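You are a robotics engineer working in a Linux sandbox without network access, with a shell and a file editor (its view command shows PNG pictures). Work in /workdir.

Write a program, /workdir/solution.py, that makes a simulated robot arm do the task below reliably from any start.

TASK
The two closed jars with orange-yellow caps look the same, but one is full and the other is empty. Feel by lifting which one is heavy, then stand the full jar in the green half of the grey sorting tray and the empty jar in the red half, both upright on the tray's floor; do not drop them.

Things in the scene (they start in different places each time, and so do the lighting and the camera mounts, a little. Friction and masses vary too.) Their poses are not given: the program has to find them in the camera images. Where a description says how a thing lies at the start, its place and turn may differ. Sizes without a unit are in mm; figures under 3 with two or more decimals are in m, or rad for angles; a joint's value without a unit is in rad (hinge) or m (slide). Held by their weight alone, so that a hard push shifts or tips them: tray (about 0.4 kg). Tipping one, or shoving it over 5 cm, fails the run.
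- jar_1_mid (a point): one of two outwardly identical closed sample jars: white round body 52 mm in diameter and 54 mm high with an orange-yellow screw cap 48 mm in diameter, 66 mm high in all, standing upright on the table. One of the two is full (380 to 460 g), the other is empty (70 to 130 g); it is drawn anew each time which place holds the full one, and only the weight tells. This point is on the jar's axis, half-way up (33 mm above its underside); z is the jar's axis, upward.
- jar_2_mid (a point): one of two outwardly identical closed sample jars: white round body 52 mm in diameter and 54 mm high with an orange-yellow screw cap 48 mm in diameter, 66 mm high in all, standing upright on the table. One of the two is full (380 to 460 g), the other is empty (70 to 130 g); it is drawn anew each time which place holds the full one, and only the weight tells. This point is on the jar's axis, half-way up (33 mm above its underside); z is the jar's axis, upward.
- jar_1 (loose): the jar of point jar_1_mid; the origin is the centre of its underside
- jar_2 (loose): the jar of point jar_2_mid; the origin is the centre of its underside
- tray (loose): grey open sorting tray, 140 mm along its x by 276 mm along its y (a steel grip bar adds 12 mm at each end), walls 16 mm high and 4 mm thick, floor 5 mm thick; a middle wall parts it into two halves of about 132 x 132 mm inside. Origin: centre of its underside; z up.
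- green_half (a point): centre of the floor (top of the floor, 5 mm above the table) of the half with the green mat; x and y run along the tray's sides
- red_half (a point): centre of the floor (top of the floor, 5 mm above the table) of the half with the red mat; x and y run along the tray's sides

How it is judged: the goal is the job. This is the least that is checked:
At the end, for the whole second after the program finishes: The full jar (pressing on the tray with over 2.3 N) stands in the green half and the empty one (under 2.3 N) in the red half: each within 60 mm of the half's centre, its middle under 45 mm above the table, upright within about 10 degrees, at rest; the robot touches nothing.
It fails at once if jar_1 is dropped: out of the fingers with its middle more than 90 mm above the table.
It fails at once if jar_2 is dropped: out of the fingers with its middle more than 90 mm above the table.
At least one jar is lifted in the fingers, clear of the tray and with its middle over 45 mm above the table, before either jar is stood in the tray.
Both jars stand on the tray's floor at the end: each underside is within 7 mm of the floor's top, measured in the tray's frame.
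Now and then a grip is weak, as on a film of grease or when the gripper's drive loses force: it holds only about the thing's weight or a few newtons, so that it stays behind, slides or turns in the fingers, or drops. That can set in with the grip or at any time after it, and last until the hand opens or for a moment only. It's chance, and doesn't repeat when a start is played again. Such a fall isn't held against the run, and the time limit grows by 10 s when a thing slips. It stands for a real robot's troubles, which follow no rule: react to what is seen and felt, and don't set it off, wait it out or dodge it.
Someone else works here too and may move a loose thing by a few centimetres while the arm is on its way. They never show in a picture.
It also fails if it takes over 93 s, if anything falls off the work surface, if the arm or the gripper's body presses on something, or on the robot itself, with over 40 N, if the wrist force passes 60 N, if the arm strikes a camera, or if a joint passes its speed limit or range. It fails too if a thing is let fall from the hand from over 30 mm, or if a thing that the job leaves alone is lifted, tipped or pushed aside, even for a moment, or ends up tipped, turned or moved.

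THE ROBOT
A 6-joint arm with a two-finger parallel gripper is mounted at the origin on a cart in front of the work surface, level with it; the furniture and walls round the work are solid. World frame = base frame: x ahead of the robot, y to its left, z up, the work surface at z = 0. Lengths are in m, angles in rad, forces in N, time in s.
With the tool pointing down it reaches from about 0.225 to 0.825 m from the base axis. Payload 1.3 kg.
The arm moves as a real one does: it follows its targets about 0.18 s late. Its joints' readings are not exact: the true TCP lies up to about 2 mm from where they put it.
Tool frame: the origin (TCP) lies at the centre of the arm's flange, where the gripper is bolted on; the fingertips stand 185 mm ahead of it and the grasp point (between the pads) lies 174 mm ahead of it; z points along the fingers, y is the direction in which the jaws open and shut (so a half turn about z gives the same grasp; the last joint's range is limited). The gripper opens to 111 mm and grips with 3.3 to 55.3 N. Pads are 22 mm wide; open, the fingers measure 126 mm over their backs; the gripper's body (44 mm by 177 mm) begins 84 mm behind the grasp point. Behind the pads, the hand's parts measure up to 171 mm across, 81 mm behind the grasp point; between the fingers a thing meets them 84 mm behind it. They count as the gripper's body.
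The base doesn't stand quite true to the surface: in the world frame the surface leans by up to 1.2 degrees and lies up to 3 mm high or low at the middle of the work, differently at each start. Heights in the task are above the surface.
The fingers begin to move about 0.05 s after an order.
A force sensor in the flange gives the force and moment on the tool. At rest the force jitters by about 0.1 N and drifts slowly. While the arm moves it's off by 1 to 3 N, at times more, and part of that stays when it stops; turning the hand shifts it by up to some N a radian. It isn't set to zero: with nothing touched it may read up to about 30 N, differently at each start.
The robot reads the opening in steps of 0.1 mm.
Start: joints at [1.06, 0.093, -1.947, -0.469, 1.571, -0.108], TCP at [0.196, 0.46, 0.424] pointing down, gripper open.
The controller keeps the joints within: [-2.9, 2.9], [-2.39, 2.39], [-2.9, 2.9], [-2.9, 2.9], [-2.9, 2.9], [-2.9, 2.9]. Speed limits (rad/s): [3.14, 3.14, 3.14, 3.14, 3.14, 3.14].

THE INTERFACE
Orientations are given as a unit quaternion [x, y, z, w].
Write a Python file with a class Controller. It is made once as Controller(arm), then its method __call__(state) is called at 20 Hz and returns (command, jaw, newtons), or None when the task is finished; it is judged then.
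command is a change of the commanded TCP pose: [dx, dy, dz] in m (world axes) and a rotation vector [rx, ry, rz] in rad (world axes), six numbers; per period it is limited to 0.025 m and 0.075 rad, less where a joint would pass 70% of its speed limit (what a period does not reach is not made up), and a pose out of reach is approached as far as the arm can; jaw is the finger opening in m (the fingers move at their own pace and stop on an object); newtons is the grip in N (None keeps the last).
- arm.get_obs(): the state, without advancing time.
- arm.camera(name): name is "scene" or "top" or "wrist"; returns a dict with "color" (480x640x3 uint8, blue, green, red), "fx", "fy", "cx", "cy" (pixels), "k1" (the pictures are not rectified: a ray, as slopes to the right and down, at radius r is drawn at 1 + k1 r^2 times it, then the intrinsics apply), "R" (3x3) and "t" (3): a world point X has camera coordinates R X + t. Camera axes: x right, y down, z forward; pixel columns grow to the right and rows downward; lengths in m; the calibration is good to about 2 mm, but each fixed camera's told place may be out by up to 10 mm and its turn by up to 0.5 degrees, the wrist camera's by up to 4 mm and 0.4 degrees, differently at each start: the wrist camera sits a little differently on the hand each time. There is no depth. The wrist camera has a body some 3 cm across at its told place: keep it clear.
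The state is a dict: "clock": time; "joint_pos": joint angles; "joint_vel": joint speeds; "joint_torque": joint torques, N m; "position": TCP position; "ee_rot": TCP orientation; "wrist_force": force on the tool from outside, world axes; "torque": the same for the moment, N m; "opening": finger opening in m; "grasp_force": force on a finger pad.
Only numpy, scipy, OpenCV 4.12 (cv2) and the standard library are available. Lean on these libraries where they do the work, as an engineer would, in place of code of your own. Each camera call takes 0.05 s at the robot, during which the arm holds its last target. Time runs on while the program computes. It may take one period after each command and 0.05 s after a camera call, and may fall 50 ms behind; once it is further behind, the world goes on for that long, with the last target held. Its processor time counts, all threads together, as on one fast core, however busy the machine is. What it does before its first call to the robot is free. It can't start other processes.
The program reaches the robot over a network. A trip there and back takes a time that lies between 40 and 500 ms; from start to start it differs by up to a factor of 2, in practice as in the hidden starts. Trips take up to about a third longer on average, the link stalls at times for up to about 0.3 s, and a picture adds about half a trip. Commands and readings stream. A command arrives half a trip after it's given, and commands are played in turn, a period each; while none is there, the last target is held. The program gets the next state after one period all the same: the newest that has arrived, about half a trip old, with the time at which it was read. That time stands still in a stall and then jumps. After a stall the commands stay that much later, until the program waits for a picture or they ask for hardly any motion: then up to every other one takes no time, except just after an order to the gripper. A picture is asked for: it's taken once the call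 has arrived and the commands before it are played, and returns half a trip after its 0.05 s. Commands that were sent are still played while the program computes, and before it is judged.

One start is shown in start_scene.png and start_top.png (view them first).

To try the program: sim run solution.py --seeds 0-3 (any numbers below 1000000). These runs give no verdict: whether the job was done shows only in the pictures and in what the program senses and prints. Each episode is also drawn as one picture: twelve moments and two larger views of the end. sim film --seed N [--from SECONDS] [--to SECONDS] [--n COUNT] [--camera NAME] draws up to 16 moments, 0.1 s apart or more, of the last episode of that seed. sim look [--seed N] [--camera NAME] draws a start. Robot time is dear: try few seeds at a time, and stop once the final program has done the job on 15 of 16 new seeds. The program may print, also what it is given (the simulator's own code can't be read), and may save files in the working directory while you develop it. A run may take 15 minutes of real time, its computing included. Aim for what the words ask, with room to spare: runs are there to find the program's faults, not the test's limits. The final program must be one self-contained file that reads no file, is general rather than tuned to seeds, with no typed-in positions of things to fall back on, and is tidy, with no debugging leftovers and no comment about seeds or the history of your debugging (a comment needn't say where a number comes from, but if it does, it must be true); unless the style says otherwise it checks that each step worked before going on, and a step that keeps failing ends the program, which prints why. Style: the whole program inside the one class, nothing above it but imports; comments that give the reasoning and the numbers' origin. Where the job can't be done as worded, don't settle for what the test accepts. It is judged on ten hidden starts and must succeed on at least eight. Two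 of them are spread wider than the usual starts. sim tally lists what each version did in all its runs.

View /workdir/start_scene.png

View /workdir/start_top.png

```bash
cd /workdir; ls -la; sim --help; sim run --help; sim look --help; sim film --help; nproc; python3 -c "import cv2,scipy,numpy;print(cv2.__version__,scipy.__version__,numpy.__version__)"
```

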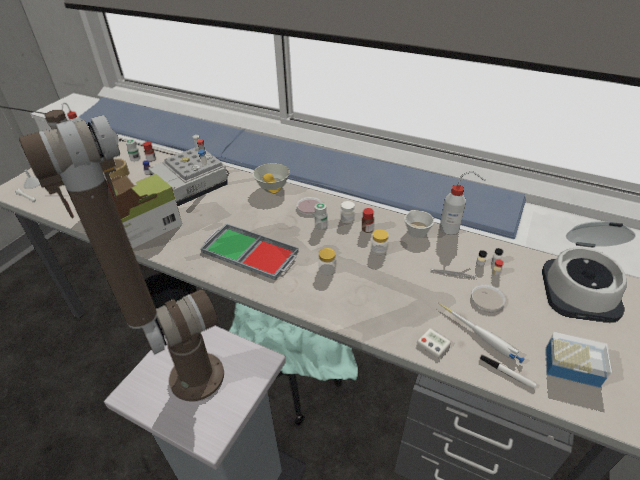

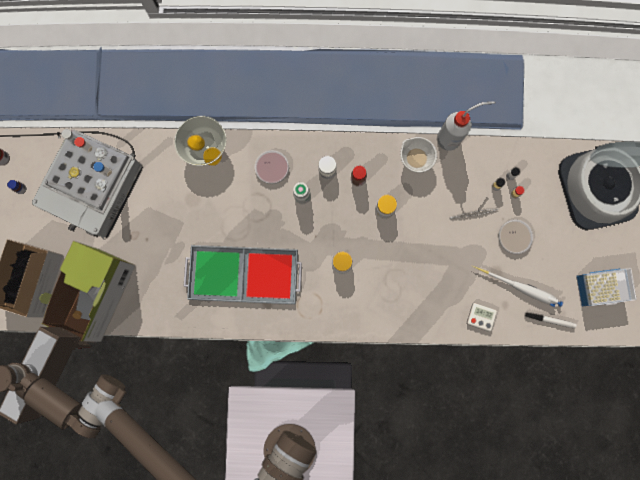

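```text
total 880
drwxr-xr-x  3 agent agent   4096 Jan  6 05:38 .
drwxr-xr-x 23 root  root    4096 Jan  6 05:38 ..
drwxr-xr-x  2 agent agent   4096 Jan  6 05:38 pics
-rw-r--r--  1 agent agent 477332 Jan  1  1970 start_scene.png
-rw-r--r--  1 agent agent 406531 Jan  1  1970 start_top.png
usage: sim [-h] {run,look,film,tally} ...

positional arguments:
  {run,look,film,tally}

options:
  -h, --help            show this help message and exit
usage: sim run [-h] [--seeds SEEDS] [--film] program

positional arguments:
  program

options:
  -h, --help     show this help message and exit
  --seeds SEEDS
  --film
usage: sim look [-h] [--seed SEED] [--camera CAMERA]

options:
  -h, --help       show this help message and exit
  --seed SEED
  --camera CAMERA
usage: sim film [-h] [--seed SEED] [--from START] [--to STOP] [--n N]
                [--camera CAMERA]

options:
  -h, --help       show this help message and exit
  --seed SEED
  --from START
  --to STOP
  --n N
  --camera CAMERA
4
4.12.0 1.16.1 2.3.5
```

```bash
cd /workdir; for s in 1 2 3 4 5 6 7 8; do sim look --seed $s --camera top; done; sim look --seed 1 --camera wrist; ls pics; sim tally
```

```text
picture: /workdir/pics/look_1.png
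picture: /workdir/pics/look_2.png
picture: /workdir/pics/look_3.png
picture: /workdir/pics/look_4.png
picture: /workdir/pics/look_5.png
picture: /workdir/pics/look_6.png
picture: /workdir/pics/look_7.png
picture: /workdir/pics/look_8.png
picture: /workdir/pics/look_9.png
look_1.png
look_2.png
look_3.png
look_4.png
look_5.png
look_6.png
look_7.png
look_8.png
look_9.png
no runs yet
```

```bash
cd /workdir; python3 -c "
import cv2,numpy as np
ims=[cv2.imread(f'pics/look_{i}.png') for i in range(1,10)]
print([i.shape for i in ims])
cv2.imwrite('m.png',np.vstack([np.hstack(ims[i*3:i*3+3]) for i in range(3)]))"
```

View /workdir/m.png

```text
[(480, 640, 3), (480, 640, 3), (480, 640, 3), (480, 640, 3), (480, 640, 3), (480, 640, 3), (480, 640, 3), (480, 640, 3), (480, 640, 3)]
```

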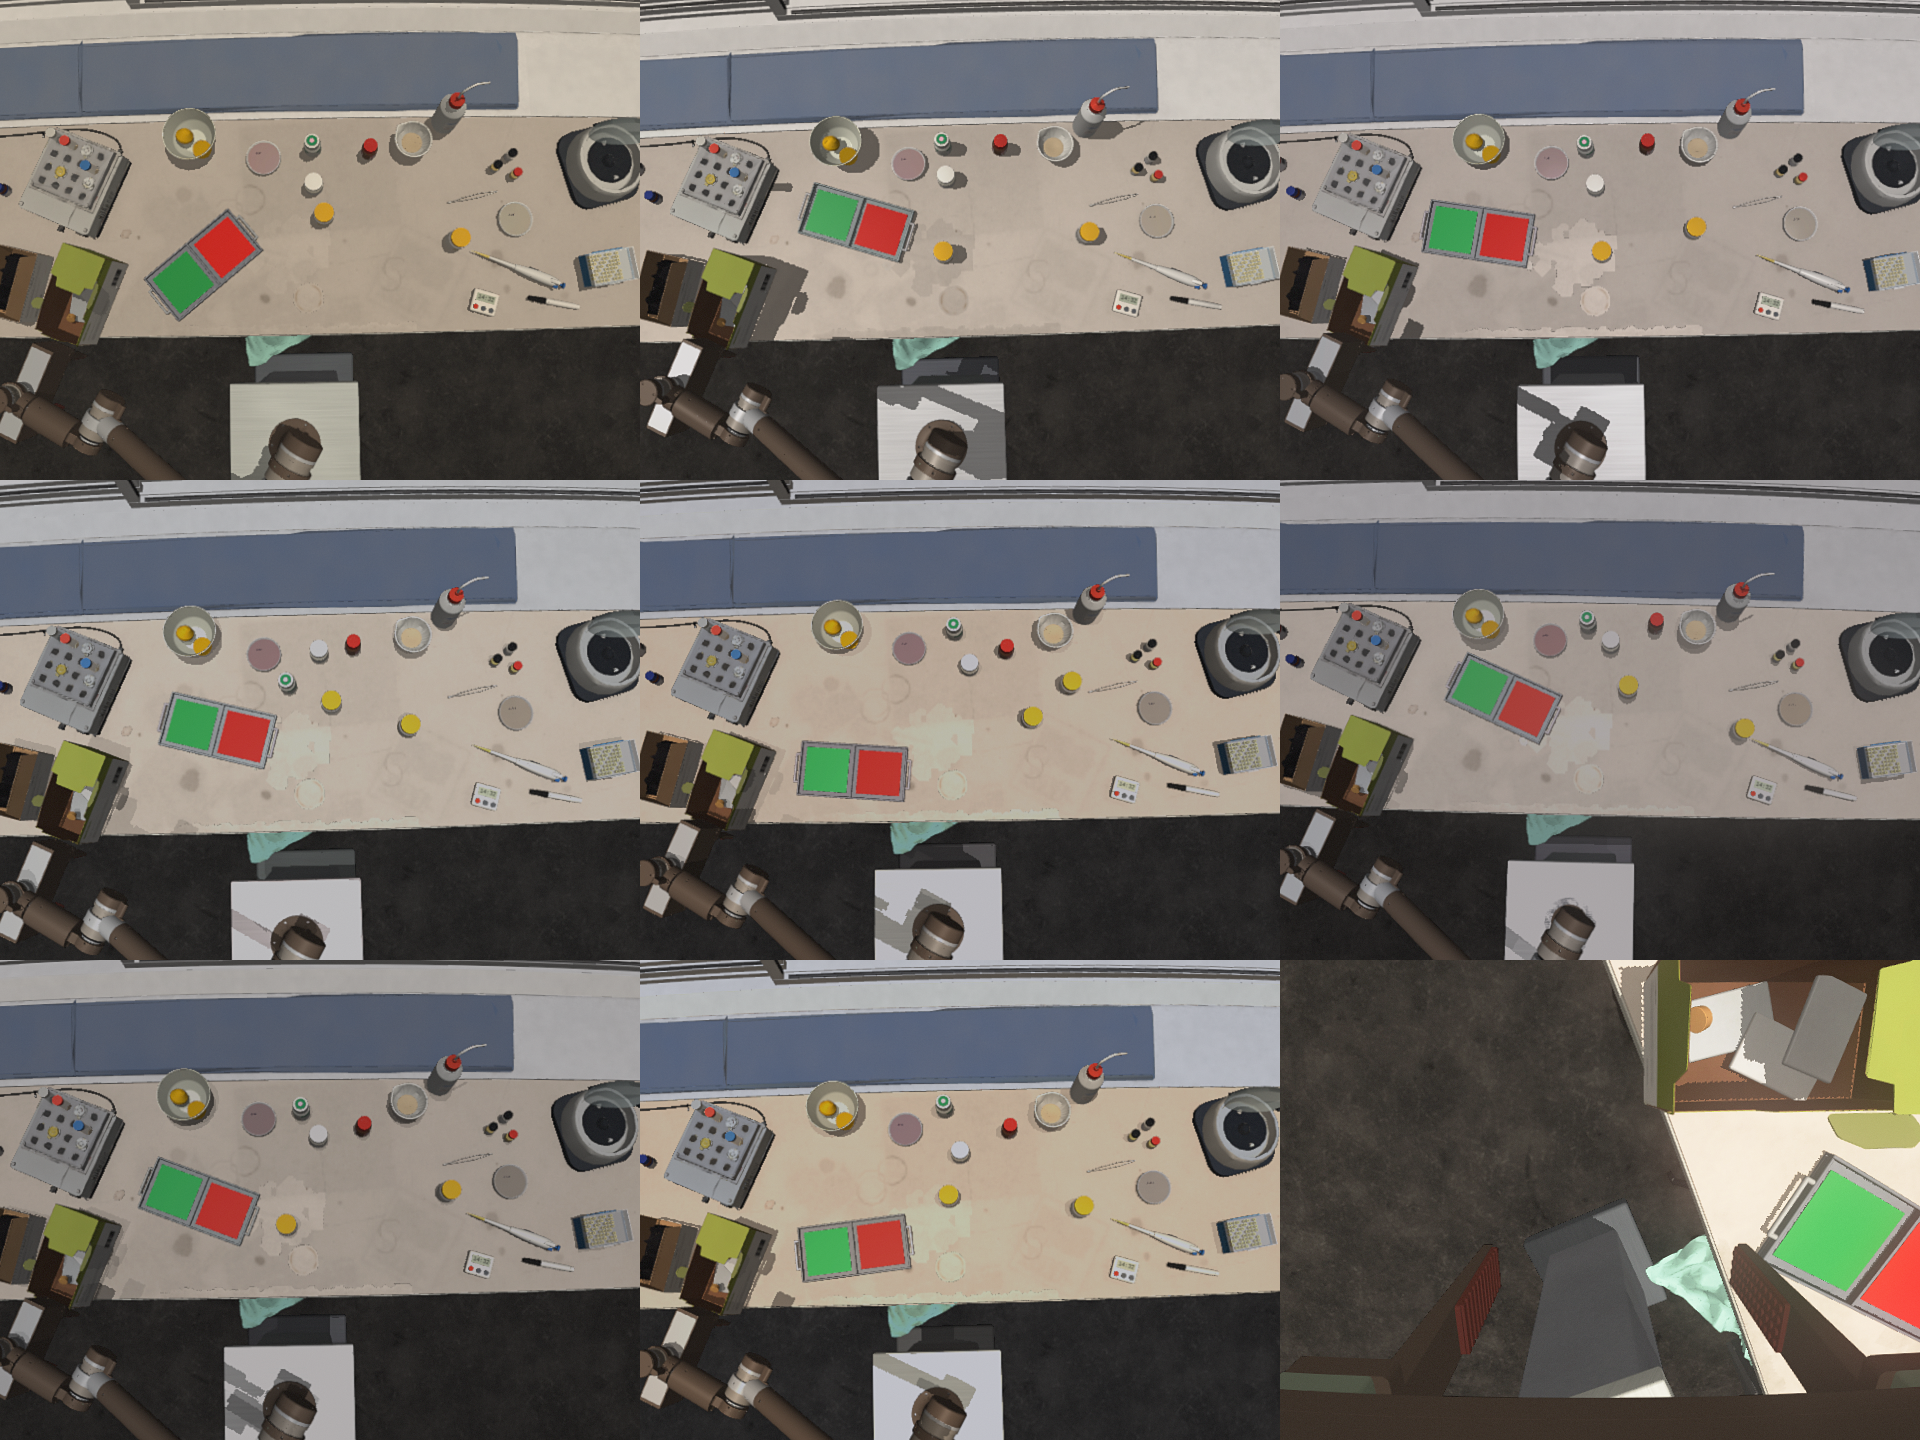

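```bash
cd /workdir; mkdir -p d; cat > probe.py <<'E'
import numpy as np, cv2, pickle
from scipy.spatial.transform import Rotation as Ro
class Controller:
    def __init__(s,arm):
        s.arm=arm; s.g=s.run(); s.log=[]; s.pics=[]
    def __call__(s,st):
        s.st=st; s.log.append((st,getattr(s,'p',None)))
        return next(s.g,None)
    def snap(s,n):
        c=s.arm.camera(n); s.pics.append((n,c,s.arm.get_obs())); print(n,s.arm.get_obs()['clock'],{k:np.round(v,4).tolist() for k,v in c.items() if k!='color'})
    def move(s,p,R,T):
        n=int(T*20); p0=s.p.copy(); rv=(R*s.R.inv()).as_rotvec(); last=0
        for i in range(1,n+1):
            u=i/n; u=u*u*(3-2*u); d=u-last; last=u
            s.p=s.p+(p-p0)*d
            yield np.r_[(p-p0)*d,rv*d],0.111,None
        s.R=R
        for i in range(25): yield np.zeros(6),0.111,None
        print(s.st['clock'],p,s.st['position'],(Ro.from_quat(s.st['ee_rot'])*R.inv()).as_rotvec(),s.st['joint_pos'].round(2),s.st['wrist_force'])
    def run(s):
        print(s.st); s.p=np.array(s.st['position']); s.R=Ro.from_quat(s.st['ee_rot']); print(s.R.as_matrix())
        for n in ('top','scene','wrist'): s.snap(n)
        D=lambda a:Ro.from_euler('z',a)*Ro.from_matrix([[1,0,0],[0,-1,0],[0,0,-1]])
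        x=s.R.as_matrix()[:,0]; a0=np.arctan2(x[1],x[0]); print(a0)
        yield from s.move(np.array([.42,.2,.42]),D(a0-.7),2); s.snap('wrist'); s.snap('top')
        yield from s.move(np.array([.5,-.1,.42]),D(a0-1.168),2); s.snap('wrist'); s.snap('top')
        yield from s.move(np.array([.55,-.07,.33]),D(a0-1.168),1); s.snap('wrist'); s.snap('scene')
        yield from s.move(np.array([.47,-.39,.33]),D(a0-1.9),2); s.snap('wrist'); s.snap('top')
        pickle.dump((s.log,s.pics),open('d/probe.pkl','wb'))
E
sim run probe.py --seeds 1
```

```text
seed 1: ran (18.93 s)
  peaks (forces smoothed over 0.04 s; joint_speed as a share of its limit): {'wrist_N': 1.75, 'joint_speed': 0.18}
  printed:
    {'clock': 0.0, 'joint_pos': array([ 1.0645798 ,  0.10396092, -1.95401341, -0.45947716,  1.57553207,
           -0.10760655]), 'joint_vel': array([ 0.00461887, -0.0355538 ,  0.05358096, -0.065446  , -0.01696892,
            0.00468304]), 'joint_torque': array([ -0.13393264, -10.55345826,   8.15333891,  -1.86268987,
             0.02451897,   0.03483354]), 'position': array([0.19421427, 0.46144253, 0.41339607]), 'ee_rot': array([ 0.83304383,  0.55302852, -0.01338464,  0.00427528]), 'wrist_force': array([ 0.51368363, -4.52173651, -1.88950163]), 'torque': array([-0.04390405,  0.02066889, -0.05275354]), 'grasp_force': 0.0, 'opening': 0.111055}
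    [[ 0.38796061  0.92150845 -0.01757129]
     [ 0.92127955 -0.38828235 -0.02192716]
     [-0.02702869 -0.0076812  -0.99960515]]
    top 0.35 {'fx': 551.9433, 'fy': 551.9433, 'cx': 328.5952, 'cy': 244.9703, 'k1': -0.0941, 'R': [[-0.019, -0.9998, 0.0031], [-0.9953, 0.0186, -0.095], [0.0949, -0.0049, -0.9955]], 't': [-0.0717, 0.4835, 1.3455]}
    scene 0.7667 {'fx': 451.3687, 'fy': 451.3687, 'cx': 316.0836, 'cy': 242.4185, 'k1': -0.0302, 'R': [[0.4794, -0.8775, -0.0122], [-0.5874, -0.3106, -0.7473], [0.652, 0.3655, -0.6644]], 't': [-0.314, 0.3229, 1.0483]}
    wrist 1.2083 {'fx': 378.5185, 'fy': 378.5185, 'cx': 314.511, 'cy': 235.7055, 'k1': -0.0587, 'R': [[0.9213, -0.3886, -0.0095], [-0.366, -0.8754, 0.3156], [-0.1309, -0.2873, -0.9488]], 't': [0.0169, 0.4301, 0.5546]}
    1.1722246230172133
    4.5417 [0.42 0.2  0.42] [0.42171442 0.19866588 0.43017159] [ 0.00633055 -0.02720089 -0.00389093] [ 0.33  0.01 -2.03 -0.5   1.57 -0.14] [-2.51815935 -4.79601562 -3.06001276]
    wrist 5.0667 {'fx': 378.5185, 'fy': 378.5185, 'cx': 314.511, 'cy': 235.7055, 'k1': -0.0587, 'R': [[0.4509, -0.8926, 0.0069], [-0.8623, -0.4336, 0.2616], [-0.2305, -0.1239, -0.9652]], 't': [-0.0033, 0.4226, 0.5422]}
    top 5.55 {'fx': 551.9433, 'fy': 551.9433, 'cx': 328.5952, 'cy': 244.9703, 'k1': -0.0941, 'R': [[-0.019, -0.9998, 0.0031], [-0.9953, 0.0186, -0.095], [0.0949, -0.0049, -0.9955]], 't': [-0.0717, 0.4835, 1.3455]}
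    8.7833 [ 0.5  -0.1   0.42] [ 0.50175907 -0.10148932  0.43018873] [-0.00813632 -0.02688554 -0.00416552] [-0.3   0.12 -1.91 -0.49  1.57 -0.3 ] [-3.64769744 -3.80582354 -2.45874001]
    wrist 9.3417 {'fx': 378.5185, 'fy': 378.5185, 'cx': 314.511, 'cy': 235.7055, 'k1': -0.0587, 'R': [[-0.0009, -1.0, 0.0077], [-0.9651, 0.0028, 0.2617], [-0.2618, -0.0072, -0.9651]], 't': [-0.0921, 0.4572, 0.551]}
    top 9.8083 {'fx': 551.9433, 'fy': 551.9433, 'cx': 328.5952, 'cy': 244.9703, 'k1': -0.0941, 'R': [[-0.019, -0.9998, 0.0031], [-0.9953, 0.0186, -0.095], [0.0949, -0.0049, -0.9955]], 't': [-0.0717, 0.4835, 1.3455]}
    12.0917 [ 0.55 -0.07  0.33] [ 0.55178197 -0.07145132  0.3402242 ] [-0.00723089 -0.02721343 -0.00409484] [-0.23  0.34 -1.93 -0.73  1.57 -0.23] [-3.06034555 -4.88182008 -2.37109992]
    wrist 12.65 {'fx': 378.5185, 'fy': 378.5185, 'cx': 314.511, 'cy': 235.7055, 'k1': -0.0587, 'R': [[-0.0005, -1.0, 0.0071], [-0.9652, 0.0023, 0.2616], [-0.2616, -0.0067, -0.9652]], 't': [-0.0611, 0.5291, 0.4774]}
    scene 13.2 {'fx': 451.3687, 'fy': 451.3687, 'cx': 316.0836, 'cy': 242.4185, 'k1': -0.0302, 'R': [[0.4794, -0.8775, -0.0122], [-0.5874, -0.3106, -0.7473], [0.652, 0.3655, -0.6644]], 't': [-0.314, 0.3229, 1.0483]}
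    16.45 [ 0.47 -0.39  0.33] [ 0.4717976  -0.39142266  0.34019313] [-0.02373718 -0.01506829 -0.00407296] [-0.78  0.45 -1.75 -0.66  1.56 -0.05] [-5.16666106 -2.31513205 -2.37144701]
    wrist 16.9 {'fx': 378.5185, 'fy': 378.5185, 'cx': 314.511, 'cy': 235.7055, 'k1': -0.0587, 'R': [[-0.6687, -0.7435, 0.0071], [-0.7164, 0.6468, 0.2616], [-0.1991, 0.1698, -0.9651]], 't': [0.0345, 0.5875, 0.4939]}
    top 17.4833 {'fx': 551.9433, 'fy': 551.9433, 'cx': 328.5952, 'cy': 244.9703, 'k1': -0.0941, 'R': [[-0.019, -0.9998, 0.0031], [-0.9953, 0.0186, -0.095], [0.0949, -0.0049, -0.9955]], 't': [-0.0717, 0.4835, 1.3455]}
seed 1 drawn, picture: /workdir/pics/film_1_1.png
1 run
```

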